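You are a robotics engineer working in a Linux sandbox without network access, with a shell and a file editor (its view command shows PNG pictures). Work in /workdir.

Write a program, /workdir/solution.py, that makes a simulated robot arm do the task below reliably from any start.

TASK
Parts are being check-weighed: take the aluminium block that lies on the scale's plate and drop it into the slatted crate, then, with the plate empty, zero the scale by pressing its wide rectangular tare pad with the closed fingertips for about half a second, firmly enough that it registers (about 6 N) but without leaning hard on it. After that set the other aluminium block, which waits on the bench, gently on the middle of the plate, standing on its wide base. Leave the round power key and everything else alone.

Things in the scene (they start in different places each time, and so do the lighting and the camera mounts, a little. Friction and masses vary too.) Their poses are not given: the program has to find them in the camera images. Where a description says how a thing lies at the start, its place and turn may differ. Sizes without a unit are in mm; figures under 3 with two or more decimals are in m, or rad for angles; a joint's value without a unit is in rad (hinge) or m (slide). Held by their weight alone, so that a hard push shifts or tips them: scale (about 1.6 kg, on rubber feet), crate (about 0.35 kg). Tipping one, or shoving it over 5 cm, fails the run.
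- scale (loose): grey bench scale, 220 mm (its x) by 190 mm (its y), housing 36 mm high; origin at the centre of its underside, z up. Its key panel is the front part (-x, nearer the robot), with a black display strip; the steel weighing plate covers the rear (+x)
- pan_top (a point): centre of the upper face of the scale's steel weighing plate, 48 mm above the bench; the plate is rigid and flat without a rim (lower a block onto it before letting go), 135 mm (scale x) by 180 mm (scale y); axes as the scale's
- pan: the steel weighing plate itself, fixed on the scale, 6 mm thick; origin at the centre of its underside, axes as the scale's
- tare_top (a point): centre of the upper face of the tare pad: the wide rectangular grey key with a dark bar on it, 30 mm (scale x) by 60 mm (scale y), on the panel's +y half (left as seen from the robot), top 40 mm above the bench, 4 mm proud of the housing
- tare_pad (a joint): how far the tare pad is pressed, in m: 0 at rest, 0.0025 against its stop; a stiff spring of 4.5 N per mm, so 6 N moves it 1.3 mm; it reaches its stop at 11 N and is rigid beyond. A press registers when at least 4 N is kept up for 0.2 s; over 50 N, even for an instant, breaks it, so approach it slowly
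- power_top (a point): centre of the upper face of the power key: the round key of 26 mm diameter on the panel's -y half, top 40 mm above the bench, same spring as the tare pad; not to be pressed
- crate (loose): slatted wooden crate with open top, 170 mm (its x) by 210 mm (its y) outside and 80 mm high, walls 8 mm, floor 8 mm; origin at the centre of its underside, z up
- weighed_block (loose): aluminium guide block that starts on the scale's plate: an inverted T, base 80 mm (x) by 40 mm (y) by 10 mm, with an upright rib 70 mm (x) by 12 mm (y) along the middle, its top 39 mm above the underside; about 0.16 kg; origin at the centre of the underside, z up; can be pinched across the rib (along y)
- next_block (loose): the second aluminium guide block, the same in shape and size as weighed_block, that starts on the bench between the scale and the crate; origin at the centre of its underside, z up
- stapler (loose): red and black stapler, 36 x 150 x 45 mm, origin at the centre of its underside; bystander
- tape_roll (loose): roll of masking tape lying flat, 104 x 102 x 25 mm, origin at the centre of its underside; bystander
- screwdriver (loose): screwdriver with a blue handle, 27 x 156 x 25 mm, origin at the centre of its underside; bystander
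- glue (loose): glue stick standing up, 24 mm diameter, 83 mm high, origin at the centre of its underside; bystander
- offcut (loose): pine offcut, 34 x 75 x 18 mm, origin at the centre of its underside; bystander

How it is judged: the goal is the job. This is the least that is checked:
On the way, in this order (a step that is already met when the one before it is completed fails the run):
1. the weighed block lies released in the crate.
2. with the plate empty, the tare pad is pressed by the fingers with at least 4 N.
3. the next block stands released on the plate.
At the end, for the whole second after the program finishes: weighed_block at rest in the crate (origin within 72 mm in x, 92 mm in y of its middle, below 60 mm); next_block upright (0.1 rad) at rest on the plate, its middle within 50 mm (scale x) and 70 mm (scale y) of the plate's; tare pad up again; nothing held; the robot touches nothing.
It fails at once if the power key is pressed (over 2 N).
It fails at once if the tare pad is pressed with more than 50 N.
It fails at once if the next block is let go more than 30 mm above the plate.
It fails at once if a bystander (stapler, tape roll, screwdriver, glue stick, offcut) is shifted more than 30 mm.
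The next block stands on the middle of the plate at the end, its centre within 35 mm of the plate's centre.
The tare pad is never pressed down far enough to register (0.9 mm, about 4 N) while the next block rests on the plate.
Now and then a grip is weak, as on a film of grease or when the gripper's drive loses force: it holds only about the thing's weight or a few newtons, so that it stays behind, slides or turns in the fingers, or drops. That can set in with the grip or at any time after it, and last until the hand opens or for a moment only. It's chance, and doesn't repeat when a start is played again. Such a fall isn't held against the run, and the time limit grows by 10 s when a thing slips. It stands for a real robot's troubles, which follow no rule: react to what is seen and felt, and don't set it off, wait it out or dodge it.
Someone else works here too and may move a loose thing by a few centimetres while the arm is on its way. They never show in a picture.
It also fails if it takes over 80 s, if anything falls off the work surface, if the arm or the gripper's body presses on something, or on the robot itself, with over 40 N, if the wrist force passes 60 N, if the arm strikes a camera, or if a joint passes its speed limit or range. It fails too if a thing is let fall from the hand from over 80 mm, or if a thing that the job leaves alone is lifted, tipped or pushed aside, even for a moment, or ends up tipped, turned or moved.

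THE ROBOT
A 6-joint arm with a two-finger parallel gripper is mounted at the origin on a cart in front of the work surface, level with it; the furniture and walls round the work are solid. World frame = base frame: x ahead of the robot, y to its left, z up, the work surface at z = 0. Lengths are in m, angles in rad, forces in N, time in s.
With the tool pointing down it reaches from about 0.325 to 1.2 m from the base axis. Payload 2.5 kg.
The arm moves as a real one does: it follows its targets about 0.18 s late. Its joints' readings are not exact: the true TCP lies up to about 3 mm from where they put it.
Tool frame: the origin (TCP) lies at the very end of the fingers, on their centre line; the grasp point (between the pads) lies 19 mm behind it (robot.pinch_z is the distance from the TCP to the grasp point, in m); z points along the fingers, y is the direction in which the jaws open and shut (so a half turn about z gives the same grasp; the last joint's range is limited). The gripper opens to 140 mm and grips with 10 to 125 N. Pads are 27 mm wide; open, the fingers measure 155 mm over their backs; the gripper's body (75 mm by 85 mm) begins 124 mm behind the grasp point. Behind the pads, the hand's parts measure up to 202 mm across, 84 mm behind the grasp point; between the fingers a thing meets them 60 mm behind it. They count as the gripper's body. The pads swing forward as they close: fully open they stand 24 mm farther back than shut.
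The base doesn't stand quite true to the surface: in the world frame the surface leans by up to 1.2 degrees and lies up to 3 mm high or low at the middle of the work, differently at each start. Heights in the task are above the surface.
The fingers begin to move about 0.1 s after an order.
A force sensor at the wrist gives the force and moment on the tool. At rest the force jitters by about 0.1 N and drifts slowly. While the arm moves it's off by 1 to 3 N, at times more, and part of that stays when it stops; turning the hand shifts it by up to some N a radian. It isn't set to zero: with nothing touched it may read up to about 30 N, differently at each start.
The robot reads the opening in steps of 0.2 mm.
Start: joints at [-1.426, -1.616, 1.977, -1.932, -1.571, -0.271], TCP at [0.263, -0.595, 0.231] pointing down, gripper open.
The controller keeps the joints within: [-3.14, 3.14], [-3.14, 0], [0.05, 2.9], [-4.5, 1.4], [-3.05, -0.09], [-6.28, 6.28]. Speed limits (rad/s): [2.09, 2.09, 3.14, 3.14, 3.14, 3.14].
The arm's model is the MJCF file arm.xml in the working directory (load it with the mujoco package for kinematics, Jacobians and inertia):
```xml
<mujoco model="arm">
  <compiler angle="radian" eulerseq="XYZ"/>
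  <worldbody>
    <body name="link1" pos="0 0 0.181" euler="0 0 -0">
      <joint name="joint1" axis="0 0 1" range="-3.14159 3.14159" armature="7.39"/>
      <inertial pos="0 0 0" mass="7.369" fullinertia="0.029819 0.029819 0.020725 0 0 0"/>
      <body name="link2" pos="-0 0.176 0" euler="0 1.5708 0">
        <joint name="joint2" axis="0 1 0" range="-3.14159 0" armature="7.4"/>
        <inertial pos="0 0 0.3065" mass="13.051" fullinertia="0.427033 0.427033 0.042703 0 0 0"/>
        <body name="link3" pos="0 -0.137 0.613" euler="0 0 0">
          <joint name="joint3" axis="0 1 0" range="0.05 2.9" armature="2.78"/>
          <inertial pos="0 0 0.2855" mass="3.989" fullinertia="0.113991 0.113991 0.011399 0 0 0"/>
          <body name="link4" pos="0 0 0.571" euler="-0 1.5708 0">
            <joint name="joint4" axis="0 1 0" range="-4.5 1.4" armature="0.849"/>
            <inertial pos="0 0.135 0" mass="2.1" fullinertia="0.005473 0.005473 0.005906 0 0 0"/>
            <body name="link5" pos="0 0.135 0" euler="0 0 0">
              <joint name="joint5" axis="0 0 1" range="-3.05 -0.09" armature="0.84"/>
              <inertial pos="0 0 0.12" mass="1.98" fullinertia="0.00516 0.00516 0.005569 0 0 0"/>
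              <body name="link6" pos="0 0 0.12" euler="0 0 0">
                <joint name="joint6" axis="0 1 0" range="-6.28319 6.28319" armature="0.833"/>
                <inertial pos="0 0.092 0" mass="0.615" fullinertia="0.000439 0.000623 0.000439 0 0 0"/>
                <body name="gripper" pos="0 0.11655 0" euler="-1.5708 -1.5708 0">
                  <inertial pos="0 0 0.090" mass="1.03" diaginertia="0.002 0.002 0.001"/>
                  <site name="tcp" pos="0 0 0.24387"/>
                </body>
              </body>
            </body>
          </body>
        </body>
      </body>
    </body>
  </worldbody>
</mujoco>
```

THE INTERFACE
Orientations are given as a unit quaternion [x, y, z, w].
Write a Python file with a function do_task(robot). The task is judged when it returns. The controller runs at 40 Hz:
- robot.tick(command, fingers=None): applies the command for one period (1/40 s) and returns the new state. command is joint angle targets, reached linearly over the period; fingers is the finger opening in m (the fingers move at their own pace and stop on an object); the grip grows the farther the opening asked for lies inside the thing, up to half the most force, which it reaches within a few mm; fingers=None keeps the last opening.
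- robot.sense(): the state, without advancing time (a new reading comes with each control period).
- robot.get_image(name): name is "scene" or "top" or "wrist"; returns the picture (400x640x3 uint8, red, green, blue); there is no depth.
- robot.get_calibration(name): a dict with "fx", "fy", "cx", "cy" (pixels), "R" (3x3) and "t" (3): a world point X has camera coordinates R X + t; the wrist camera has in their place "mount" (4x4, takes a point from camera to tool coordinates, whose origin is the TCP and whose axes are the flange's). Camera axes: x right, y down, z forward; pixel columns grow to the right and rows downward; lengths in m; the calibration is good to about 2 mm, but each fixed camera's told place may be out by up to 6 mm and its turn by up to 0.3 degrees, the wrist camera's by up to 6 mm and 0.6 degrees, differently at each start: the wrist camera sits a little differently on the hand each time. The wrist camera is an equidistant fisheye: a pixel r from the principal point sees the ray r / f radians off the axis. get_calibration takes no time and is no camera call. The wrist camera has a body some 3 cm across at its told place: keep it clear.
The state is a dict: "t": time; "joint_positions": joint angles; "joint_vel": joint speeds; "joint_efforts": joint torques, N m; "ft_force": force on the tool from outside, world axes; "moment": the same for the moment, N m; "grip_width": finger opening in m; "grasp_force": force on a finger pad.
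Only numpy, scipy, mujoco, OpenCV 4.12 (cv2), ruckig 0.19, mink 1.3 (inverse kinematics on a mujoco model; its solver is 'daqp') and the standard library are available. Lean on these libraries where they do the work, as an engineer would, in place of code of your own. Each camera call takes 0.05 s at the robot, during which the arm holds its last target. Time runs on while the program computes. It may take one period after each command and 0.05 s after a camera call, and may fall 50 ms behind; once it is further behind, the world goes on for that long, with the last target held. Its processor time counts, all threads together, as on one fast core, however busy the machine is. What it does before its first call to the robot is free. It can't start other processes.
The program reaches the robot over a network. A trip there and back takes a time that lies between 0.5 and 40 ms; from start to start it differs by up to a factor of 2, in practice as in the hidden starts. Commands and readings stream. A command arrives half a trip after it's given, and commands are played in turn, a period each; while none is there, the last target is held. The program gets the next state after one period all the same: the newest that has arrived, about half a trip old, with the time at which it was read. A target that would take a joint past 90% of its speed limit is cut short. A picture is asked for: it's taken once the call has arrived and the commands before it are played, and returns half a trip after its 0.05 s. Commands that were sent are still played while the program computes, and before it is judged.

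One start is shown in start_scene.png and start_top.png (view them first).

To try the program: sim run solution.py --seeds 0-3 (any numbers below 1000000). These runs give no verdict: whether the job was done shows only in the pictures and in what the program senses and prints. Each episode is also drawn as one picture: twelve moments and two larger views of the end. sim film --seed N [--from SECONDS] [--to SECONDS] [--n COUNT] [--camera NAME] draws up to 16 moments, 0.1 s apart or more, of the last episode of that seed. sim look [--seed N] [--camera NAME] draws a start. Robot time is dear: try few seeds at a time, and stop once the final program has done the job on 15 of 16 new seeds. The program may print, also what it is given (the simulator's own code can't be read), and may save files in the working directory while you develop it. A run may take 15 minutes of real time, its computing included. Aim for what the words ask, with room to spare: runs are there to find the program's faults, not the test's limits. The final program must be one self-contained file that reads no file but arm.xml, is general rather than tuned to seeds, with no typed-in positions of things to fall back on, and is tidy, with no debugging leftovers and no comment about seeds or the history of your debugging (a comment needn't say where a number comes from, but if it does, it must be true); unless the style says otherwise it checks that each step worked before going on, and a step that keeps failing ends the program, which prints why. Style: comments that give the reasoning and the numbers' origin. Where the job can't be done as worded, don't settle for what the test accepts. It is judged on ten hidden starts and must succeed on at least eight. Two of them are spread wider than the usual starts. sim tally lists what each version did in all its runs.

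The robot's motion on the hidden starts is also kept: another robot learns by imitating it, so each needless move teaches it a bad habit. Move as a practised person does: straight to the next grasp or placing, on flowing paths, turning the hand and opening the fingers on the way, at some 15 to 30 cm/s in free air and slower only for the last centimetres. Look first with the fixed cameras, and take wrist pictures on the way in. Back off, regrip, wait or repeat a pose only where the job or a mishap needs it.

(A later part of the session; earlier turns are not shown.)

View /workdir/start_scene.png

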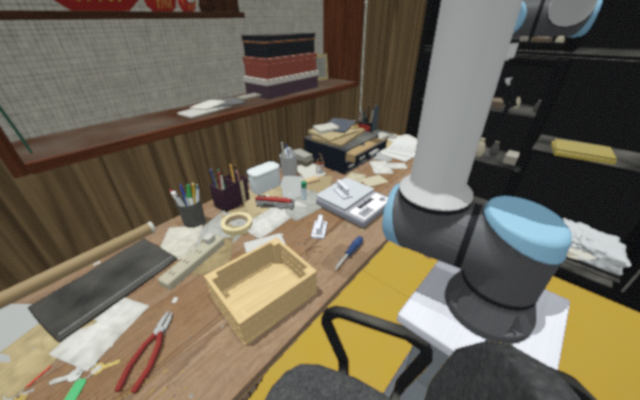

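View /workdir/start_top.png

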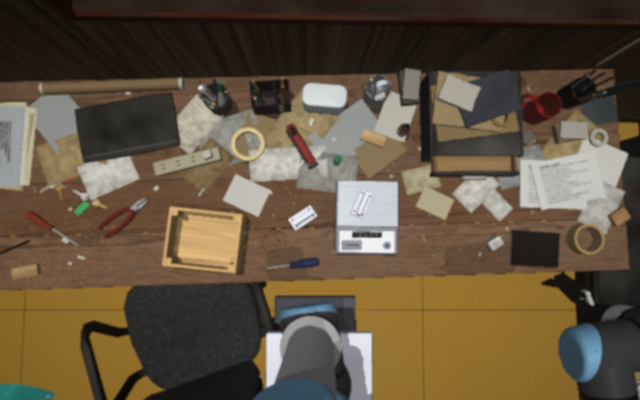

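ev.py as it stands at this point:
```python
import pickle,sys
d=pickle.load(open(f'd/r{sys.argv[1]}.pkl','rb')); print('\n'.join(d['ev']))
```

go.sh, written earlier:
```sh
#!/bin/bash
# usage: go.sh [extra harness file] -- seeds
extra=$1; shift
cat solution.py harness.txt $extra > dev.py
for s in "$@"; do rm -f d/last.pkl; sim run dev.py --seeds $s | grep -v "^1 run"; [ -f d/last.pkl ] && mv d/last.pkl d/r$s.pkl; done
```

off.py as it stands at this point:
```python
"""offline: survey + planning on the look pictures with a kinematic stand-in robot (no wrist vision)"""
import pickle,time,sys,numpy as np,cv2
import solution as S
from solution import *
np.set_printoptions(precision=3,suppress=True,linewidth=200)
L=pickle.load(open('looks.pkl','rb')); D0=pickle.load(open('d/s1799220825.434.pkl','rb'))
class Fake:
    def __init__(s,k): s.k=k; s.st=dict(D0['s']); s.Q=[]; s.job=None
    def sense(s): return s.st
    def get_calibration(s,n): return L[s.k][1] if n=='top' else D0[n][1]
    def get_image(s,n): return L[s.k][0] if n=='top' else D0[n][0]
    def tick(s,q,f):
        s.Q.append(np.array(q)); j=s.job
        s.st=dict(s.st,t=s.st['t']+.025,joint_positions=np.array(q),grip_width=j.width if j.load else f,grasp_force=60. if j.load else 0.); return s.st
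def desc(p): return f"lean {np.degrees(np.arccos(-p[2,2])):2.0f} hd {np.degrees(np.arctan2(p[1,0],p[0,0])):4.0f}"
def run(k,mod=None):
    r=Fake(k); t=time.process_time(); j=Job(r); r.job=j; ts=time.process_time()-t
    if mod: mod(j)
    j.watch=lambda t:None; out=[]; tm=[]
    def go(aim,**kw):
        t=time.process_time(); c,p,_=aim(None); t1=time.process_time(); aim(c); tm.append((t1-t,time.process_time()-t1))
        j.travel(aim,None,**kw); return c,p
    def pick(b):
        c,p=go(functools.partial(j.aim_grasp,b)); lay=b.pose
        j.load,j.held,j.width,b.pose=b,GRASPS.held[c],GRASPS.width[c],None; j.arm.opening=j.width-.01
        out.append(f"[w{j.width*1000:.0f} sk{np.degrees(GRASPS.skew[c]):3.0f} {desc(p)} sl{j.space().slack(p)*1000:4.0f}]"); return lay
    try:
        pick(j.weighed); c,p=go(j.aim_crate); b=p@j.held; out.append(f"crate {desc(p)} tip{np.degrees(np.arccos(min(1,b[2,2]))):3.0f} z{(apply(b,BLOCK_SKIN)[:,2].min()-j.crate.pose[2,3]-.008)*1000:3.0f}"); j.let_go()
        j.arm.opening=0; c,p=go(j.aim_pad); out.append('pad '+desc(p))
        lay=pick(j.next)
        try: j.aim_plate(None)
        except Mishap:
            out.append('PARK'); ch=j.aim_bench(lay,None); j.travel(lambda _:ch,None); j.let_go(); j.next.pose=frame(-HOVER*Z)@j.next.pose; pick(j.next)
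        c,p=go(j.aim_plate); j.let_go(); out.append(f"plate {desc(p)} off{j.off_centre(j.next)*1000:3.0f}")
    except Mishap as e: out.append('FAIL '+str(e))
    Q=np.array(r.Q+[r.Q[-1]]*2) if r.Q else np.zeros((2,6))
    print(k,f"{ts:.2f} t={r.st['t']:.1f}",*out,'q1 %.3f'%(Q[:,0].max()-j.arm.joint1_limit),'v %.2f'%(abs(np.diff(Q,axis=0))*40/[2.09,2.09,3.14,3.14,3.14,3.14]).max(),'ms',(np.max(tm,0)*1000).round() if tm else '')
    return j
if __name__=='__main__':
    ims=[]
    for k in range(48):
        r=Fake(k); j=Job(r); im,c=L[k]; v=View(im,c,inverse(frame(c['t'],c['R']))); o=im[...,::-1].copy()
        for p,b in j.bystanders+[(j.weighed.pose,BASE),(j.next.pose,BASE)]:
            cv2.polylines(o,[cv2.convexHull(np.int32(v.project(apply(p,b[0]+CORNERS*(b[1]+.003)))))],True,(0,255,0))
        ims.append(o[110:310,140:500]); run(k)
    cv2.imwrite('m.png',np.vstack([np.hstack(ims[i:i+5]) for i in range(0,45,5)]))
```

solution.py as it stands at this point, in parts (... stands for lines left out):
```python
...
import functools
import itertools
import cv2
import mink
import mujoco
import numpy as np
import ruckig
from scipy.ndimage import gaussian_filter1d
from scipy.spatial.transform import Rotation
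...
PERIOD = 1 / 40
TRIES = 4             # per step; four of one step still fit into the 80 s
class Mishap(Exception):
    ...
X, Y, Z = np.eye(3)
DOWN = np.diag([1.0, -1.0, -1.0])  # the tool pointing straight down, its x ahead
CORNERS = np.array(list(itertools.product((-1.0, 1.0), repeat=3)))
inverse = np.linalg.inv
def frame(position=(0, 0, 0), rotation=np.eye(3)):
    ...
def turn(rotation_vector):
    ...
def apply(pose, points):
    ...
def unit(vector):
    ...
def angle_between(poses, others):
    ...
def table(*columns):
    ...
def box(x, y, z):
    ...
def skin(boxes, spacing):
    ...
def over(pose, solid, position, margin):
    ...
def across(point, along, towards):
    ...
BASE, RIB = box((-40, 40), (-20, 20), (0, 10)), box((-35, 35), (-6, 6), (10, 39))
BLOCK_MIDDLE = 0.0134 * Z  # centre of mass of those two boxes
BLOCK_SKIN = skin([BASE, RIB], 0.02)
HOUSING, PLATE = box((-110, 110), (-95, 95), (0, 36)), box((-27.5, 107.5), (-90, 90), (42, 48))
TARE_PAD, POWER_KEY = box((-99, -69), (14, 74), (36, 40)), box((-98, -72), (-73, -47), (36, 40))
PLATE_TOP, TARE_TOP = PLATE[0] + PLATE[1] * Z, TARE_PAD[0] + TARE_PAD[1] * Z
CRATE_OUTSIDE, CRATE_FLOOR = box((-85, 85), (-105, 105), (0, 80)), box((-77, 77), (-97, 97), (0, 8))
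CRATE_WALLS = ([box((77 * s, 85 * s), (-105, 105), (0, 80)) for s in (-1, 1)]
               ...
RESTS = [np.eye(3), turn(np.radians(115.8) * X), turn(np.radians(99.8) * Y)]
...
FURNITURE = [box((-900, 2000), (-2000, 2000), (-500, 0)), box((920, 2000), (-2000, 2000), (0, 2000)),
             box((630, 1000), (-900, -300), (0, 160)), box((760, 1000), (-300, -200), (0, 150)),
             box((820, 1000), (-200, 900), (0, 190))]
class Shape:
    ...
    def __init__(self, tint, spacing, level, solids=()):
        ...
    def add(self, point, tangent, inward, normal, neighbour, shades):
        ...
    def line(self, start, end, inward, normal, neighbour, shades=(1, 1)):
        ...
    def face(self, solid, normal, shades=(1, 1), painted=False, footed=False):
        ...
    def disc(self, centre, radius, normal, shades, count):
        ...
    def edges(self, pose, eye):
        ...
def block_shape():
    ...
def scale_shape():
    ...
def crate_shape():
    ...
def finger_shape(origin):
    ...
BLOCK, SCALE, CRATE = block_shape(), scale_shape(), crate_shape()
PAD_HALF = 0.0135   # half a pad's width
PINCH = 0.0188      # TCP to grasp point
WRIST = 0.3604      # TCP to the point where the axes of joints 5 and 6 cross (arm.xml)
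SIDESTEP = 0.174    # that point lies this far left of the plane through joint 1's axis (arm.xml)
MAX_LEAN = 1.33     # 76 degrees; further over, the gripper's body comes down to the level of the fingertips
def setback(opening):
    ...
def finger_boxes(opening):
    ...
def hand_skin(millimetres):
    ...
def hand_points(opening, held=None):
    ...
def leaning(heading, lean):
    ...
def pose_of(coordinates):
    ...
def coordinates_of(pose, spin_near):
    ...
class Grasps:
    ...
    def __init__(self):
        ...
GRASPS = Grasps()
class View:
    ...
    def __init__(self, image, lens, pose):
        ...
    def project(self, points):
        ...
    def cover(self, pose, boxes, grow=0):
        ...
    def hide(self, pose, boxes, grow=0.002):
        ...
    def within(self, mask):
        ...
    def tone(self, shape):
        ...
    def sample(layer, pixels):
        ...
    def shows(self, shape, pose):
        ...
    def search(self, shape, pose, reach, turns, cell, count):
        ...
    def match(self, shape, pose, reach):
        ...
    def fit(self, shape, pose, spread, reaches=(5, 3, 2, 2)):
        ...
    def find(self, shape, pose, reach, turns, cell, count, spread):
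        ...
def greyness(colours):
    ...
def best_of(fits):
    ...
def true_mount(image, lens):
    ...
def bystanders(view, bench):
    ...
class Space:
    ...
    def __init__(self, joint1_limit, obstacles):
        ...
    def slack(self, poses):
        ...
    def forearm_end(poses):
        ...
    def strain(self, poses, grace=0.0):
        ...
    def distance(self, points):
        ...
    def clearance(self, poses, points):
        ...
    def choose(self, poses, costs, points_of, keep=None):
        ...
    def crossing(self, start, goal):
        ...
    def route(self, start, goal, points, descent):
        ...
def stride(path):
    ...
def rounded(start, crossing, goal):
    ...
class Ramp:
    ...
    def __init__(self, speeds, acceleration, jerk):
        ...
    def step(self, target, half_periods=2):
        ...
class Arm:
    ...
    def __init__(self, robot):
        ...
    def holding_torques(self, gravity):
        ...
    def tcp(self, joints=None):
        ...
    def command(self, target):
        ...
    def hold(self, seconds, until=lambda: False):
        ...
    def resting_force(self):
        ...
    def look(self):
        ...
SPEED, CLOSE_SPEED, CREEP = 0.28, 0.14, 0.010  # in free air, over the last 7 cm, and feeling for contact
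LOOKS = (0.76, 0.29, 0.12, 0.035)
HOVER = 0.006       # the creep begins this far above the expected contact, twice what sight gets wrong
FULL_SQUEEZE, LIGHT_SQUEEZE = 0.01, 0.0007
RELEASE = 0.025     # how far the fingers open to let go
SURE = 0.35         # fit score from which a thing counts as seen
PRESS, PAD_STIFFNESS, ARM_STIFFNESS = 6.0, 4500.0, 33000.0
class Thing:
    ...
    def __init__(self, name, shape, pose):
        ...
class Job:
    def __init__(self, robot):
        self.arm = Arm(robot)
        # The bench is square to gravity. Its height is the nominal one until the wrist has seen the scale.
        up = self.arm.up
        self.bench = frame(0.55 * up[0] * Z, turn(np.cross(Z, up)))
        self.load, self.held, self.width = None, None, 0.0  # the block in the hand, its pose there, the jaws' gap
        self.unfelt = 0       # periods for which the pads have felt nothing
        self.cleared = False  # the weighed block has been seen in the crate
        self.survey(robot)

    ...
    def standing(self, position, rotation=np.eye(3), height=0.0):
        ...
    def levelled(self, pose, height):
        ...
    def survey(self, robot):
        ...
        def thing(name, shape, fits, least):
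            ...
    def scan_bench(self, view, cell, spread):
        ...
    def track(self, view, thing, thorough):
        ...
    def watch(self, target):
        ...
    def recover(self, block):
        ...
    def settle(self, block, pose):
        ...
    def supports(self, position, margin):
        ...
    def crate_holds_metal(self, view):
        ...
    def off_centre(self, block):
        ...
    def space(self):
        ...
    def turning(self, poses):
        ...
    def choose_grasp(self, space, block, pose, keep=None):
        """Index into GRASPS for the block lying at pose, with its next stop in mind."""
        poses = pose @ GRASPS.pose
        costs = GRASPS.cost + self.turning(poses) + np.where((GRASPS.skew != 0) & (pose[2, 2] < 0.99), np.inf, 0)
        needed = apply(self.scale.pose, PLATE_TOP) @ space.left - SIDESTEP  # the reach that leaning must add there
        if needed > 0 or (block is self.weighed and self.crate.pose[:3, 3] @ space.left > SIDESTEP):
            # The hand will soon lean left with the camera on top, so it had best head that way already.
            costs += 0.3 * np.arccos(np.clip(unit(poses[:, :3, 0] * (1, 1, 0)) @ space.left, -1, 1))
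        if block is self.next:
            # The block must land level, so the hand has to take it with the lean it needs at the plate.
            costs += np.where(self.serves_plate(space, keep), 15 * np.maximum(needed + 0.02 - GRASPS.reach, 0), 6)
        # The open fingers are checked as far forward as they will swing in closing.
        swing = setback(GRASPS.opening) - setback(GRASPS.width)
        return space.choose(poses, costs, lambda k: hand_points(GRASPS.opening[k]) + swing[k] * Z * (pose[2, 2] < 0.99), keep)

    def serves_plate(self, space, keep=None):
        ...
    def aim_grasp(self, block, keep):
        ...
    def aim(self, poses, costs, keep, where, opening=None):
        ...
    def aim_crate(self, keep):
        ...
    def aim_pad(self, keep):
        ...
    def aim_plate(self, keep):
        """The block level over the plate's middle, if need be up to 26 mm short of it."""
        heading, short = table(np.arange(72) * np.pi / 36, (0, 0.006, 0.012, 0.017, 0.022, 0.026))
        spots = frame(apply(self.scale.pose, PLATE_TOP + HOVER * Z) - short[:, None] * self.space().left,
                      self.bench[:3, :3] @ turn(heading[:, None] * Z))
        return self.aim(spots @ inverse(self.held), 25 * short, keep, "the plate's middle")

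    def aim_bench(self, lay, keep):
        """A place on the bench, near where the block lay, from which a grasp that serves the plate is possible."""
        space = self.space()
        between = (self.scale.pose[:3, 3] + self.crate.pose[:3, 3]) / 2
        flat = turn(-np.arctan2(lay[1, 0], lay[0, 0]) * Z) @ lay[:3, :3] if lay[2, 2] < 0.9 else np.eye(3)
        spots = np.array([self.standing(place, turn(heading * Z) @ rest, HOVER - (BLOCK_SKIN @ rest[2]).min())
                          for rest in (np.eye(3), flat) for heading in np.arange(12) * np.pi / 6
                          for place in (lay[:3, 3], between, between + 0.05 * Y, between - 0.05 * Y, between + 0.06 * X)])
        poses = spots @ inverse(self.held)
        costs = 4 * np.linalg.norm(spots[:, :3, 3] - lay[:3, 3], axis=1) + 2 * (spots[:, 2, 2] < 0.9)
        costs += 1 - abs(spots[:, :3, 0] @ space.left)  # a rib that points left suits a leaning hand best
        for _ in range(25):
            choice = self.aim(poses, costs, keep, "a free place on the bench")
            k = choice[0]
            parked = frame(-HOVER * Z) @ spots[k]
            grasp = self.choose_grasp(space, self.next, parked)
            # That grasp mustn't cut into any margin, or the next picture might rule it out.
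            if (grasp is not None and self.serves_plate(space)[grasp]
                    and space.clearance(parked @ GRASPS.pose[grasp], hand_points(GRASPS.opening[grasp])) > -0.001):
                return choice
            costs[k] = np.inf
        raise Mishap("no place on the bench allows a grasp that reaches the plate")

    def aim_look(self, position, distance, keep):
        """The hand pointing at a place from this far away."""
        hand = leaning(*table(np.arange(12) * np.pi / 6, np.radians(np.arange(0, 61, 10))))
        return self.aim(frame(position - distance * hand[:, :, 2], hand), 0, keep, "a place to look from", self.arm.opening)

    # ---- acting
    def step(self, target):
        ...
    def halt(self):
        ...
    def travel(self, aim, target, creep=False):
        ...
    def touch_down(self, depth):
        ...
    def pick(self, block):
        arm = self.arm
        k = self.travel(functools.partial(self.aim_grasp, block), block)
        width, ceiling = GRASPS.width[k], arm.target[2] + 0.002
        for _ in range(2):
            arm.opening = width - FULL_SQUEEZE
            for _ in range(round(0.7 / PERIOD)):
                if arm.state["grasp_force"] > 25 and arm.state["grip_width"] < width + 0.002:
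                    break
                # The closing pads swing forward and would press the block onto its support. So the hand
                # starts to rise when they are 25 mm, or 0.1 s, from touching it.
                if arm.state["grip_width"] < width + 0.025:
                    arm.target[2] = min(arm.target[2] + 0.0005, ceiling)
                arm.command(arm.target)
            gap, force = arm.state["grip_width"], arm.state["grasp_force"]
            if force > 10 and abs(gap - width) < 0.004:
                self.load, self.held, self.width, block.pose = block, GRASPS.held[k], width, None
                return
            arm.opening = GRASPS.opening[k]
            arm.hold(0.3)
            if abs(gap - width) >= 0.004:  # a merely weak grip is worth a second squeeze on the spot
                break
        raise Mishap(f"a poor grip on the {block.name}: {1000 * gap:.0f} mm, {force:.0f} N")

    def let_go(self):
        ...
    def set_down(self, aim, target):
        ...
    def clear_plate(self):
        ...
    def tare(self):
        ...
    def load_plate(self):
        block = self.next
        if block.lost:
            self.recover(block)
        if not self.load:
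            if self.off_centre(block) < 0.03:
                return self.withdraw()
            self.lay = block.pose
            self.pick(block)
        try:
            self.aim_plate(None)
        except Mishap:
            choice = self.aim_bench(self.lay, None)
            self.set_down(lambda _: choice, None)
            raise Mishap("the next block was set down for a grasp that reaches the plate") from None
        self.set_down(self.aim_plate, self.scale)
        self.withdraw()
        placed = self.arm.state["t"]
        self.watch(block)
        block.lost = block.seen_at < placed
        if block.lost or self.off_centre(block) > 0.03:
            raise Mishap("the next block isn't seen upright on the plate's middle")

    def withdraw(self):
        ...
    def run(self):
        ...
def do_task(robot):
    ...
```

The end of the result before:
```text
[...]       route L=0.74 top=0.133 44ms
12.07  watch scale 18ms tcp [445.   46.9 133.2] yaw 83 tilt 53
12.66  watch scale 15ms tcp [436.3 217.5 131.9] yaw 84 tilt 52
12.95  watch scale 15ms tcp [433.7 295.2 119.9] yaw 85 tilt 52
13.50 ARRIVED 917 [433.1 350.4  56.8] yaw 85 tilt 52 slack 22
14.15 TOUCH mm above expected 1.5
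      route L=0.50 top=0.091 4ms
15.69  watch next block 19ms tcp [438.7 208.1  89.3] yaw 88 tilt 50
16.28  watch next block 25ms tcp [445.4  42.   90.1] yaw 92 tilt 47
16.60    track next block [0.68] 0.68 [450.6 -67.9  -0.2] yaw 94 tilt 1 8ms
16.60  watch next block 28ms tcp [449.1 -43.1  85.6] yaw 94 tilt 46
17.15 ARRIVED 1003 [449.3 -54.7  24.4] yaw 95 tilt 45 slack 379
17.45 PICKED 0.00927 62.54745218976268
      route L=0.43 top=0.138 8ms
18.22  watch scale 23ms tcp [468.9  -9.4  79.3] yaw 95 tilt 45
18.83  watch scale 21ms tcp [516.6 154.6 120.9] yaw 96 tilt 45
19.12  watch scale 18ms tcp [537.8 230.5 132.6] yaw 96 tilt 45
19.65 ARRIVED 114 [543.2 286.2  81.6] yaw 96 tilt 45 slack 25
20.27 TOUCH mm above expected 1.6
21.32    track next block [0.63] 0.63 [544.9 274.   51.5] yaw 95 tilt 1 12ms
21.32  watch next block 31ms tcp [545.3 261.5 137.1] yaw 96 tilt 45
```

```bash
cd /workdir && sed -i 's/j.arm.opening=.08; j.arm.hold(.5); j.withdraw()/j.arm.hold(.3); j.withdraw()/' f3.txt && (cat f3.txt; echo "AX=X;ANG=(66,)") > f4.txt; ./go.sh f4.txt 2; python3 ev.py 2 | grep -v "track scale\|track crate\|watch" | sed -n '/12.63/,$p'
```

```text
seed 2: ran (24.38 s, 0.09 s of it while the program computed)
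  peaks (forces smoothed over 0.04 s; joint_speed as a share of its limit): {'wrist_N': 15.82, 'joint_speed': 0.54}; upsets: ['crate was moved 19 mm at 5.1 s']
  printed:
    loading the plate, at 16.6 s: INJECTED topple
    done: the next block stands 1 mm from the plate's middle
seed 2 drawn, picture: /workdir/pics/film_29_2.png
```

```bash
cd /workdir && python3 ev.py 2 | grep -v "track scale\|track crate\|watch" | tail -22; sim film --seed 2 --from 15 --to 24.3 --n 16 --camera top
```

View /workdir/pics/film_29_2.png

```text
      route L=0.40 top=0.130 20ms
8.16    track next block [0.35, 0.56, 0.23] 0.56 [640.9  55.9   2.4] yaw 59 tilt 1 36ms
8.47    track next block [0.57] 0.57 [640.7  58.7   0.3] yaw 59 tilt 1 8ms
8.99 ARRIVED 24 [ 451.6 -108.5   43.4] yaw 45 tilt 0 slack 170
9.67 TOUCH mm above expected 1.3
      route L=0.40 top=0.118 28ms
11.42    track next block [0.64] 0.64 [641.8  62.    0.2] yaw 59 tilt 1 12ms
11.72    track next block [0.61] 0.61 [639.9  61.3   0.3] yaw 59 tilt 1 12ms
12.27 ARRIVED 751 [641.5  63.9  17.8] yaw 59 tilt 11 slack 21
12.57 PICKED 0.009064 63.82395029067993
      route L=0.49 top=0.120 48ms
15.04 ARRIVED 26 [655.   83.2  32.1] yaw 129 tilt 67 slack 207
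17.00 RECOVERED [0.57, 0.14, 0.11] [678.4  93.    1. ] yaw 119 tilt 1 70ms
      route L=0.32 top=0.125 12ms
18.01    track next block [0.6] 0.6 [678.5  92.7   0.9] yaw 119 tilt 1 8ms
18.32    track next block [0.57, 0.57, 0.22] 0.57 [678.9  92.7   3.2] yaw 119 tilt 1 40ms
18.89 ARRIVED 823 [675.6  98.1  23. ] yaw 120 tilt 20 slack 9
19.19 PICKED 0.008858 63.47926488194844
      route L=0.39 top=0.132 20ms
21.27 ARRIVED 144 [ 561.7 -170.5   72.9] yaw 120 tilt 20 slack 297
22.02 TOUCH mm above expected 0.5
23.07    track next block [0.63] 0.63 [ 565.9 -176.1   46.5] yaw 120 tilt 1 12ms
picture: /workdir/pics/part_8_2.png
```

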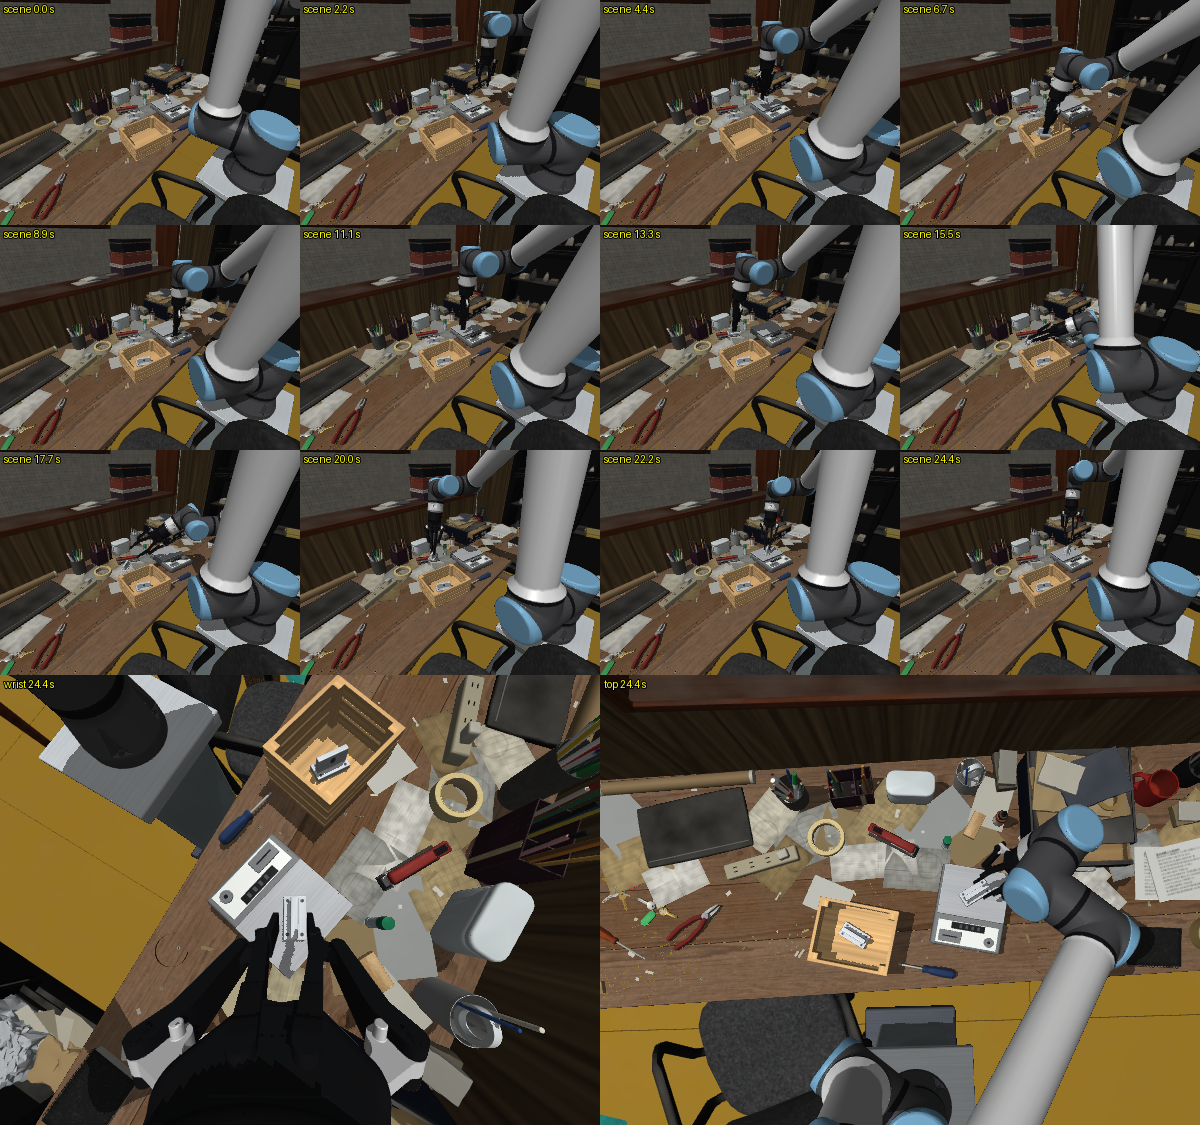

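```bash
cd /workdir && (cat f3.txt; cat <<'E'
AX=X;ANG=(100,110)
_cg=Job.choose_grasp
def cg(j,space,block,pose,keep=None):
    saved=GRASPS.cost.copy()
    if block is j.next and not hasattr(j,'toppled'): GRASPS.cost[(GRASPS.width!=.07)|(abs(GRASPS.pitch)<.8)]+=20
    r=_cg(j,space,block,pose,keep); GRASPS.cost[:]=saved; return r
Job.choose_grasp=cg
E
) > f4.txt; ./go.sh f4.txt 7; python3 ev.py 7 | grep -v "track scale\|track crate\|watch" | tail -32
```

```text
seed 7: ran (17.66 s, 0.18 s of it while the program computed)
  peaks (forces smoothed over 0.04 s; joint_speed as a share of its limit): {'wrist_N': 16.6, 'joint_speed': 0.33}
  printed:
    loading the plate, at 12.7 s: topple is out of reach
    done: the next block stands 2 mm from the plate's middle
seed 7 drawn, picture: /workdir/pics/film_30_7.png
0.00 up [-0.666 -0.789] limit -0.234 tipshift [-0.539 -2.235  1.681] 0.89
0.00 top scale [ 462.7 -273.     0.3] yaw 2 tilt 1
0.00 top crate [420.7 179.8   0.4] yaw 2 tilt 1
0.00 top weighed block [ 507.8 -274.8   48.8] yaw -46 tilt 1
0.00 top next block [517.  -44.1   1.3] yaw 115 tilt 1
      route L=0.47 top=0.231 6ms
1.27    track weighed block [0.58, 0.58, 0.28] 0.58 [ 505.7 -272.5   43.7] yaw -46 tilt 1 60ms
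1.88    track weighed block [0.75] 0.75 [ 507.1 -272.5   44.8] yaw -46 tilt 1 8ms
2.17    track weighed block [0.61] 0.61 [ 505.7 -275.3   45.8] yaw -46 tilt 1 8ms
2.73 ARRIVED 679 [ 505.6 -275.5   60.9] yaw -46 tilt 1 slack 331
3.02 PICKED 0.009064 63.33174705505371
      route L=0.70 top=0.153 8ms
4.60    track next block [0.73] 0.73 [515.3 -45.4   3.1] yaw 115 tilt 1 12ms
5.20    track next block [0.73] 0.73 [516.6 -46.2   3.2] yaw 115 tilt 1 12ms
5.53    track next block [0.75] 0.75 [516.9 -47.3   3.3] yaw 115 tilt 1 12ms
6.38 ARRIVED 432 [419.7 177.5  51.8] yaw 60 tilt 18 slack 11
6.66 METAL 3880
      route L=0.56 top=0.132 36ms
7.91    track next block [0.73] 0.73 [516.6 -46.8   3.4] yaw 115 tilt 1 8ms
8.51    track next block [0.66] 0.66 [515.6 -46.9   2.5] yaw 115 tilt 1 8ms
8.84    track next block [0.66] 0.66 [514.7 -47.7   0.7] yaw 115 tilt 1 12ms
9.37 ARRIVED 16 [ 374.  -237.5   42.7] yaw 30 tilt 0 slack 318
10.17 TOUCH mm above expected 0.1
      route L=0.31 top=0.076 8ms
11.57    track next block [0.73] 0.73 [515.8 -45.    0.8] yaw 115 tilt 1 12ms
11.89    track next block [0.73] 0.73 [515.6 -45.5   0.9] yaw 115 tilt 1 8ms
12.44 ARRIVED 2869 [515.5 -45.6  11.4] yaw 25 tilt 1 slack 105
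12.74 PICKED 0.06736199999999999 62.24856916931458
      route L=0.32 top=0.117 12ms
14.57 ARRIVED 138 [ 499.3 -277.2   62.1] yaw 25 tilt 1 slack 334
15.30 TOUCH mm above expected 0.7
16.35    track next block [0.57, 0.57, 0.1] 0.57 [ 500.4 -277.5   46.5] yaw 115 tilt 1 40ms
```

```bash
cd /workdir && cat > top.py <<'E'
from off import *
import io,contextlib
rng=np.random.default_rng(1)
for ri in (1,2):
  res=''
  for k in range(0,48):
    if k==14: continue
    def mod(j):
        R=RESTS[ri]; j.next.pose=j.standing(j.next.pose[:3,3],turn(rng.uniform(-3.14,3.14)*Z)@R,-(BLOCK_SKIN@R[2]).min())
    b=io.StringIO()
    with contextlib.redirect_stdout(b): run(k,mod)
    o=b.getvalue(); res+='F' if 'FAIL' in o else 'p' if 'PARK' in o else '.'
    if k<10 or 'FAIL' in o: print(k,o.split('pad')[1][15:].strip())
  print(res)
E
python3 top.py
```

```text
0 5 [w80 sk  0 lean 46 hd   94 sl 350] plate lean 70 hd  119 off  0 q1 0.000 v 1.19 ms [45. 16.]
1 0 [w80 sk  0 lean  5 hd   72 sl 179] PARK [w80 sk  0 lean 45 hd -179 sl  18] plate lean 71 hd -105 off  0 q1 -0.006 v 0.47 ms [73. 23.]
2 5 [w80 sk  0 lean 24 hd  142 sl  12] PARK FAIL a free place on the bench is out of reach q1 -0.016 v 0.31 ms [19. 31.]
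3 0 [w80 sk  0 lean 15 hd   71 sl  52] PARK [w80 sk  0 lean 45 hd -179 sl   1] plate lean 71 hd -105 off  0 q1 0.000 v 0.59 ms [32. 33.]
4 0 [w80 sk  0 lean 16 hd   22 sl 157] PARK [w80 sk  0 lean 46 hd   29 sl 277] plate lean 70 hd   65 off  0 q1 0.000 v 0.47 ms [79. 36.]
5 0 [w80 sk  0 lean  6 hd   62 sl 134] PARK [w80 sk  0 lean 46 hd -180 sl  21] plate lean 71 hd -105 off  0 q1 -0.009 v 0.50 ms [47. 33.]
6 0 [w80 sk  0 lean 35 hd   28 sl  16] PARK FAIL a free place on the bench is out of reach q1 -0.035 v 0.37 ms [17. 18.]
7 0 [w80 sk  0 lean 46 hd   57 sl 347] plate lean 70 hd -166 off  0 q1 -0.062 v 0.58 ms [64. 31.]
8 0 [w80 sk  0 lean 46 hd  108 sl 233] plate lean 70 hd -146 off  0 q1 -0.029 v 0.55 ms [47. 46.]
9 0 [w80 sk  0 lean 35 hd  100 sl 284] PARK FAIL a free place on the bench is out of reach q1 -0.012 v 0.35 ms [13. 17.]
11 5 FAIL no grasp on the next block is within reach q1 -0.070 v 0.27 ms [31. 31.]
12 0 [w80 sk  0 lean 24 hd   29 sl  40] PARK FAIL a free place on the bench is out of reach q1 -0.021 v 0.31 ms [37. 27.]
13 5 [w80 sk  0 lean 34 hd   13 sl  19] PARK FAIL a free place on the bench is out of reach q1 -0.010 v 0.48 ms [14. 11.]
15 5 FAIL no grasp on the next block is within reach q1 -0.049 v 0.29 ms [16. 21.]
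17 5 [w80 sk  0 lean  6 hd  -42 sl 110] PARK FAIL no place on the bench allows a grasp that reaches the plate q1 -0.053 v 0.43 ms [18. 32.]
21 0 [w80 sk  0 lean 34 hd   -0 sl  11] PARK FAIL a free place on the bench is out of reach q1 -0.030 v 0.51 ms [31. 15.]
22 0 [w80 sk  0 lean  6 hd   11 sl 139] PARK FAIL a free place on the bench is out of reach q1 -0.056 v 0.27 ms [32. 29.]
25 5 [w80 sk  0 lean 15 hd   76 sl  49] PARK FAIL no place on the bench allows a grasp that reaches the plate q1 -0.069 v 0.25 ms [31. 32.]
26 5 FAIL no grasp on the next block is within reach q1 -0.038 v 0.24 ms [ 9. 14.]
27 5 FAIL no grasp on the next block is within reach q1 -0.033 v 0.43 ms [15. 16.]
29 0 [w80 sk  0 lean 44 hd  148 sl  12] PARK FAIL a free place on the bench is out of reach q1 -0.017 v 0.43 ms [18. 30.]
31 5 FAIL no grasp on the next block is within reach q1 -0.088 v 0.47 ms [30. 31.]
32 0 [w80 sk  0 lean 15 hd  132 sl  15] PARK FAIL a free place on the bench is out of reach q1 -0.031 v 0.32 ms [46. 16.]
36 0 [w80 sk  0 lean 25 hd   60 sl  61] PARK FAIL a free place on the bench is out of reach q1 -0.059 v 0.24 ms [17. 23.]
37 5 FAIL no grasp on the next block is within reach q1 -0.042 v 0.27 ms [18. 20.]
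39 5 [w80 sk  0 lean  6 hd   75 sl  29] PARK FAIL a free place on the bench is out of reach q1 -0.012 v 0.31 ms [34. 28.]
44 0 [w80 sk  0 lean  4 hd    4 sl  50] PARK FAIL a free place on the bench is out of reach q1 -0.071 v 0.31 ms [113.  60.]
46 5 FAIL no grasp on the next block is within reach q1 -0.042 v 0.33 ms [47. 21.]
.pFpppF..FpFFFF.FpppFF.pFFFpFpFF.ppFFpFppp.FpF.
0 5 [w12 sk  0 lean  9 hd   91 sl  11] PARK [w12 sk  0 lean 24 hd   -0 sl  53] plate lean 75 hd   18 off  0 q1 -0.013 v 0.82 ms [22. 29.]
1 0 [w12 sk  0 lean 10 hd   53 sl 245] PARK [w12 sk  0 lean 26 hd   59 sl 256] plate lean 75 hd  -90 off  0 q1 -0.006 v 0.62 ms [41. 33.]
2 5 FAIL no grasp on the next block is within reach q1 -0.045 v 0.27 ms [16. 19.]
3 0 FAIL no grasp on the next block is within reach q1 -0.004 v 0.59 ms [10. 16.]
4 0 [w12 sk  0 lean  9 hd  103 sl  13] PARK [w12 sk  0 lean 24 hd  118 sl   7] plate lean 75 hd   96 off  0 q1 0.000 v 0.50 ms [35. 30.]
5 0 [w12 sk  0 lean 25 hd   69 sl 264] plate lean 75 hd  -74 off  0 q1 -0.009 v 0.40 ms [12. 15.]
6 0 FAIL no grasp on the next block is within reach q1 -0.062 v 0.28 ms [15. 18.]
7 0 [w12 sk  0 lean 25 hd   69 sl 265] plate lean 75 hd   51 off  6 q1 -0.033 v 0.51 ms [47. 28.]
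8 0 FAIL no grasp on the next block is within reach q1 -0.029 v 0.21 ms [14. 24.]
9 0 [w12 sk  0 lean  9 hd  128 sl  64] PARK [w12 sk  0 lean 25 hd -123 sl 283] plate lean 75 hd   90 off  0 q1 -0.006 v 0.63 ms [17. 20.]
10 0 FAIL no grasp on the next block is within reach q1 -0.057 v 0.28 ms [14. 23.]
11 5 FAIL no grasp on the next block is within reach q1 -0.070 v 0.27 ms [26. 18.]
15 5 FAIL no grasp on the next block is within reach q1 -0.049 v 0.29 ms [19. 20.]
21 0 FAIL no grasp on the next block is within reach q1 -0.052 v 0.33 ms [30. 18.]
25 5 FAIL no grasp on the next block is within reach q1 -0.069 v 0.25 ms [31. 19.]
27 5 FAIL no grasp on the next block is within reach q1 -0.033 v 0.43 ms [17. 16.]
28 0 FAIL no grasp on the next block is within reach q1 -0.026 v 0.28 ms [23. 15.]
30 0 FAIL no grasp on the next block is within reach q1 -0.036 v 0.30 ms [19. 30.]
32 0 FAIL no grasp on the next block is within reach q1 -0.082 v 0.26 ms [17. 17.]
33 5 FAIL no grasp on the next block is within reach q1 -0.023 v 0.32 ms [30. 16.]
36 0 FAIL no grasp on the next block is within reach q1 -0.059 v 0.22 ms [30. 29.]
38 0 FAIL no grasp on the next block is within reach q1 -0.051 v 0.35 ms [18. 30.]
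44 0 FAIL no grasp on the next block is within reach q1 -0.073 v 0.29 ms [31. 18.]
ppFFp.F.FpFF..Fppp..Fpp.FpFFpFpFFp.F.Fpp...F...
```

```bash
cd /workdir && python3 - <<'E'
s=open('solution.py').read()
def rep(a,b,n=1):
    global s
    assert s.count(a)==n,(a,s.count(a))
    s=s.replace(a,b)
a=s.index("    def aim_bench("); b=s.index("    def aim_look(")
s=s[:a]+'''    def aim_bench(self):
        """A place on the bench from which the held block can be taken again with a grasp that serves the plate.

        This is also how a toppled block is righted. It needn't be turned all the way: let go at up to
        45 degrees it settles on its base, as it tips over only beyond atan(20 / 13.4), or 56 degrees.
        """
        space, lay = self.space(), self.taken_from
        between = (self.scale.pose[:3, 3] + self.crate.pose[:3, 3]) / 2
        places = [lay[:3, 3]] + [between + shift for shift in (0 * X, 0.05 * Y, -0.05 * Y, 0.06 * X, -0.06 * X)]
        tilts = [np.eye(3)]
        if lay[2, 2] < 0.9:  # or laid down as it lay, but where it is easier to get at
            tilts += [turn(np.radians(angle) * axis) for axis in (X, Y) for angle in (-45, -30, 30, 45)] + [lay[:3, :3]]
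        spots = np.array([self.standing(place, turn(heading * Z) @ tilt, HOVER - (BLOCK_SKIN @ tilt[2]).min())
                          for tilt in tilts for heading in np.arange(12) * np.pi / 6 for place in places])
        poses = spots @ inverse(self.held)
        costs = 4 * np.linalg.norm(spots[:, :3, 3] - lay[:3, 3], axis=1) + 3 * (1 - spots[:, 2, 2])
        costs += 1 - abs(spots[:, :3, 0] @ space.left)  # a rib that points left suits a leaning hand best
        for _ in range(25):
            choice = self.aim(poses, costs, None, "a free place on the bench")
            spot = spots[choice[0]]
            parked = self.levelled(spot, 0) if spot[2, 2] > 0.6 else frame(-HOVER * Z) @ spot
            k = self.choose_grasp(space, self.next, parked)
            # That grasp mustn't cut into any margin, or the next picture might rule it out.
            if k is not None and self.serves_plate(space)[k]:
                if space.clearance(parked @ GRASPS.pose[k], hand_points(GRASPS.opening[k])) > -0.002:
                    return choice
            costs[choice[0]] = np.inf
        raise Mishap("no place on the bench allows a grasp that reaches the plate")

'''+s[b:]
rep('''            self.lay = block.pose
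''','')
rep('''            choice = self.aim_bench(self.lay, None)
            self.set_down(lambda _: choice, None)
''','''            choice = self.aim_bench()
            self.set_down(lambda _: choice, None)
            block.lost = block.height is None  # let go tilted, it has yet to be seen at rest
''')
rep('''                self.load, self.held, self.width, block.pose = block, GRASPS.held[k], width, None
''','''                self.load, self.held, self.width = block, GRASPS.held[k], width
                self.taken_from, block.pose = block.pose, None
''')
rep('''        self.unfelt = 0  ''','''        self.taken_from = None  # the pose in which it lay
        self.unfelt = 0  ''')
rep('''15 * np.maximum(needed + 0.02 - GRASPS.reach, 0), 6)
''','''15 * np.maximum(needed + 0.02 - GRASPS.reach, 0), 6)
            costs += 3 * np.maximum(abs(GRASPS.pitch) - MAX_LEAN, 0)  # so that a toppled one can be righted
''')
open('solution.py','w').write(s)
s=open('off.py').read()
rep("ch=j.aim_bench(lay,None); j.travel(lambda _:ch,None); j.let_go(); j.next.pose=frame(-HOVER*Z)@j.next.pose;","j.taken_from=lay; ch=j.aim_bench(); j.travel(lambda _:ch,None); j.let_go(); out.append(desc(ch[1])+' tilt%.0f'%np.degrees(np.arccos(min(1,j.next.pose[2,2])))); j.next.pose=j.levelled(j.next.pose,0) if j.next.pose[2,2]>.6 else frame(-HOVER*Z)@j.next.pose;")
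open('off.py','w').write(s)
E
sed -i 's/for ri in (1,2)/for ri in (1,)/; s/k<10 or/k<48 or/' top.py; python3 top.py
```

```text
0 5 [w80 sk  0 lean 46 hd   94 sl 350] plate lean 70 hd  119 off  0 q1 0.000 v 1.19 ms [49. 11.]
1 0 [w80 sk  0 lean  5 hd   72 sl 117] PARK lean 65 hd  121 tilt45 [w70 sk  0 lean 60 hd  121 sl 200] plate lean 61 hd   85 off  0 q1 -0.006 v 0.46 ms [17. 31.]
2 5 [w80 sk  0 lean 24 hd  142 sl  12] PARK FAIL a free place on the bench is out of reach q1 -0.016 v 0.31 ms [18. 17.]
3 0 [w80 sk  0 lean 15 hd   71 sl  52] PARK lean 15 hd  -19 tilt115 [w80 sk  0 lean 45 hd  162 sl  38] plate lean 71 hd -105 off  0 q1 -0.004 v 0.59 ms [66. 45.]
4 0 [w80 sk  0 lean 36 hd   22 sl 221] PARK lean 35 hd    0 tilt45 [w70 sk  0 lean  1 hd   -0 sl 133] plate lean  1 hd   -0 off  0 q1 -0.033 v 0.45 ms [65. 31.]
5 0 [w80 sk  0 lean 26 hd   62 sl 256] PARK lean 45 hd    0 tilt45 [w12 sk  0 lean 46 hd   90 sl 323] plate lean 46 hd   80 off 12 q1 -0.001 v 0.58 ms [34. 33.]
6 0 [w80 sk  0 lean 35 hd   28 sl  16] PARK FAIL a free place on the bench is out of reach q1 -0.035 v 0.37 ms [29. 18.]
7 0 [w80 sk  0 lean 46 hd   57 sl 347] plate lean 70 hd -166 off  0 q1 -0.062 v 0.58 ms [83. 45.]
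8 0 [w80 sk  0 lean 46 hd  108 sl 233] plate lean 70 hd -146 off  0 q1 -0.029 v 0.55 ms [47. 33.]
9 0 [w80 sk  0 lean  5 hd  100 sl 135] PARK lean 75 hd  121 tilt45 [w70 sk  0 lean 60 hd  121 sl 185] plate lean 61 hd   85 off  0 q1 -0.011 v 0.45 ms [30. 19.]
10 0 [w80 sk  0 lean  4 hd    1 sl   4] PARK lean  5 hd    1 tilt116 [w80 sk  0 lean 46 hd -178 sl  17] plate lean 70 hd -161 off  0 q1 -0.009 v 0.63 ms [35. 24.]
11 5 FAIL no grasp on the next block is within reach q1 -0.070 v 0.27 ms [31. 25.]
12 0 [w80 sk  0 lean 14 hd   29 sl  85] PARK lean 14 hd  179 tilt116 [w80 sk  0 lean 46 hd  179 sl  56] plate lean 70 hd -120 off  0 q1 -0.032 v 0.68 ms [36. 46.]
13 5 [w80 sk  0 lean 34 hd   13 sl  19] PARK FAIL a free place on the bench is out of reach q1 -0.010 v 0.48 ms [21. 19.]
15 5 FAIL no grasp on the next block is within reach q1 -0.049 v 0.29 ms [11. 16.]
16 0 [w80 sk  0 lean 46 hd   73 sl 347] plate lean 70 hd -166 off  0 q1 -0.044 v 0.52 ms [56. 23.]
17 5 [w80 sk  0 lean 26 hd  -42 sl  54] PARK lean 45 hd    0 tilt45 [w70 sk  0 lean  1 hd   -0 sl 131] plate lean  1 hd   -0 off  0 q1 -0.053 v 0.61 ms [17. 21.]
18 5 [w80 sk  0 lean  6 hd   55 sl 170] PARK lean  7 hd   55 tilt117 [w80 sk  0 lean 47 hd   55 sl 312] plate lean 70 hd  -64 off  0 q1 -0.037 v 0.64 ms [29. 34.]
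19 0 [w80 sk  0 lean 26 hd  -17 sl  74] PARK lean 45 hd  -30 tilt45 [w12 sk  0 lean 40 hd   60 sl 219] plate lean 40 hd   60 off  0 q1 -0.033 v 0.67 ms [30. 24.]
20 5 [w80 sk  0 lean  6 hd    4 sl  64] PARK lean  6 hd  124 tilt116 [w80 sk  0 lean 46 hd  124 sl 223] plate lean 71 hd -105 off  0 q1 -0.008 v 0.48 ms [20. 25.]
21 0 [w80 sk  0 lean 34 hd   -0 sl  11] PARK FAIL no place on the bench allows a grasp that reaches the plate q1 -0.030 v 0.51 ms [15. 23.]
22 0 [w80 sk  0 lean 26 hd   11 sl 193] PARK FAIL a free place on the bench is out of reach q1 -0.056 v 0.32 ms [12. 24.]
23 0 [w80 sk  0 lean 46 hd   85 sl 262] plate lean 70 hd -161 off  0 q1 -0.037 v 0.71 ms [22. 19.]
24 5 [w80 sk  0 lean  5 hd   83 sl  51] PARK lean 65 hd  151 tilt45 [w70 sk  0 lean 55 hd  151 sl 175] plate lean 56 hd   90 off  0 q1 -0.046 v 0.54 ms [31. 18.]
25 5 [w80 sk  0 lean 15 hd   76 sl  49] PARK lean 15 hd  -14 tilt115 [w80 sk  0 lean 45 hd  167 sl  11] plate lean 70 hd -156 off  0 q1 -0.015 v 0.71 ms [29. 23.]
26 5 FAIL no grasp on the next block is within reach q1 -0.038 v 0.24 ms [15. 25.]
27 5 FAIL no grasp on the next block is within reach q1 -0.033 v 0.43 ms [25. 24.]
28 0 [w80 sk  0 lean 16 hd   10 sl  99] PARK lean 55 hd  -29 tilt45 [w12 sk  0 lean  1 hd   60 sl  54] plate lean  1 hd   60 off  0 q1 -0.026 v 0.43 ms [16. 19.]
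29 0 [w80 sk  0 lean 34 hd  148 sl   0] PARK FAIL a free place on the bench is out of reach q1 -0.001 v 0.42 ms [13. 22.]
30 0 [w80 sk  0 lean 15 hd   79 sl  41] PARK lean 15 hd  -11 tilt115 [w80 sk  0 lean 45 hd  170 sl  11] plate lean 70 hd -156 off  0 q1 -0.015 v 0.72 ms [70. 24.]
31 5 FAIL no grasp on the next block is within reach q1 -0.088 v 0.47 ms [ 9. 15.]
32 0 [w80 sk  0 lean 15 hd  132 sl  15] PARK lean 14 hd  -18 tilt116 [w80 sk  0 lean 46 hd  162 sl  32] plate lean 70 hd -166 off  0 q1 -0.028 v 0.65 ms [27. 23.]
33 5 [w80 sk  0 lean 46 hd  135 sl 105] plate lean 70 hd  114 off  0 q1 -0.001 v 1.15 ms [25. 22.]
34 5 [w80 sk  0 lean  6 hd   10 sl  64] PARK lean 65 hd   60 tilt45 [w12 sk  0 lean  1 hd  -30 sl  83] plate lean  1 hd  -30 off  0 q1 -0.024 v 0.76 ms [29. 17.]
35 0 [w80 sk  0 lean 16 hd  131 sl 170] PARK lean 55 hd  -29 tilt45 [w12 sk  0 lean 45 hd   60 sl 281] plate lean 45 hd   65 off  0 q1 -0.047 v 0.66 ms [47. 42.]
36 0 [w80 sk  0 lean 15 hd   60 sl   4] PARK lean 15 hd  -30 tilt115 [w80 sk  0 lean 45 hd  151 sl  98] plate lean 70 hd -151 off  0 q1 -0.007 v 0.78 ms [29. 16.]
37 5 FAIL no grasp on the next block is within reach q1 -0.042 v 0.27 ms [15. 23.]
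38 0 [w80 sk  0 lean 26 hd  100 sl 117] PARK lean 45 hd  -30 tilt45 [w12 sk  0 lean  5 hd   60 sl  27] plate lean  5 hd   60 off  0 q1 -0.051 v 0.42 ms [45. 40.]
39 5 [w80 sk  0 lean 26 hd   75 sl 155] PARK lean 45 hd  -30 tilt45 [w12 sk  0 lean 45 hd   60 sl 188] plate lean 45 hd   65 off  0 q1 -0.001 v 0.49 ms [56. 41.]
40 0 [w80 sk  0 lean  5 hd  112 sl  70] PARK FAIL no place on the bench allows a grasp that reaches the plate q1 -0.064 v 0.29 ms [15. 23.]
41 0 [w80 sk  0 lean 36 hd  141 sl 101] PARK lean 35 hd -150 tilt45 [w12 sk  0 lean  5 hd  120 sl  20] plate lean  5 hd  120 off  0 q1 -0.020 v 0.48 ms [59. 24.]
42 5 [w80 sk  0 lean 15 hd   37 sl  38] PARK lean 15 hd    7 tilt115 [w80 sk  0 lean 45 hd -172 sl   0] plate lean 70 hd -171 off  0 q1 0.000 v 0.59 ms [35. 45.]
43 0 [w80 sk  0 lean 46 hd  124 sl 149] plate lean 70 hd -161 off  0 q1 -0.079 v 0.53 ms [23. 23.]
44 0 [w80 sk  0 lean 16 hd    4 sl  89] PARK lean 55 hd -151 tilt45 [w12 sk  0 lean  1 hd  120 sl  55] plate lean  1 hd  120 off  0 q1 -0.041 v 0.77 ms [87. 33.]
45 5 [w80 sk  0 lean 15 hd   32 sl  20] PARK lean 14 hd  -28 tilt116 [w80 sk  0 lean 46 hd  153 sl 125] plate lean 70 hd   90 off  0 q1 -0.029 v 0.66 ms [65. 50.]
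46 5 FAIL no grasp on the next block is within reach q1 -0.042 v 0.33 ms [15. 19.]
47 0 [w80 sk  0 lean 46 hd   94 sl 231] plate lean 69 hd   70 off  0 q1 0.000 v 0.35 ms [31. 23.]
.pFpppF..ppFpFF.ppppFF.ppFFpFpFp.pppFppFpp.ppF.
```

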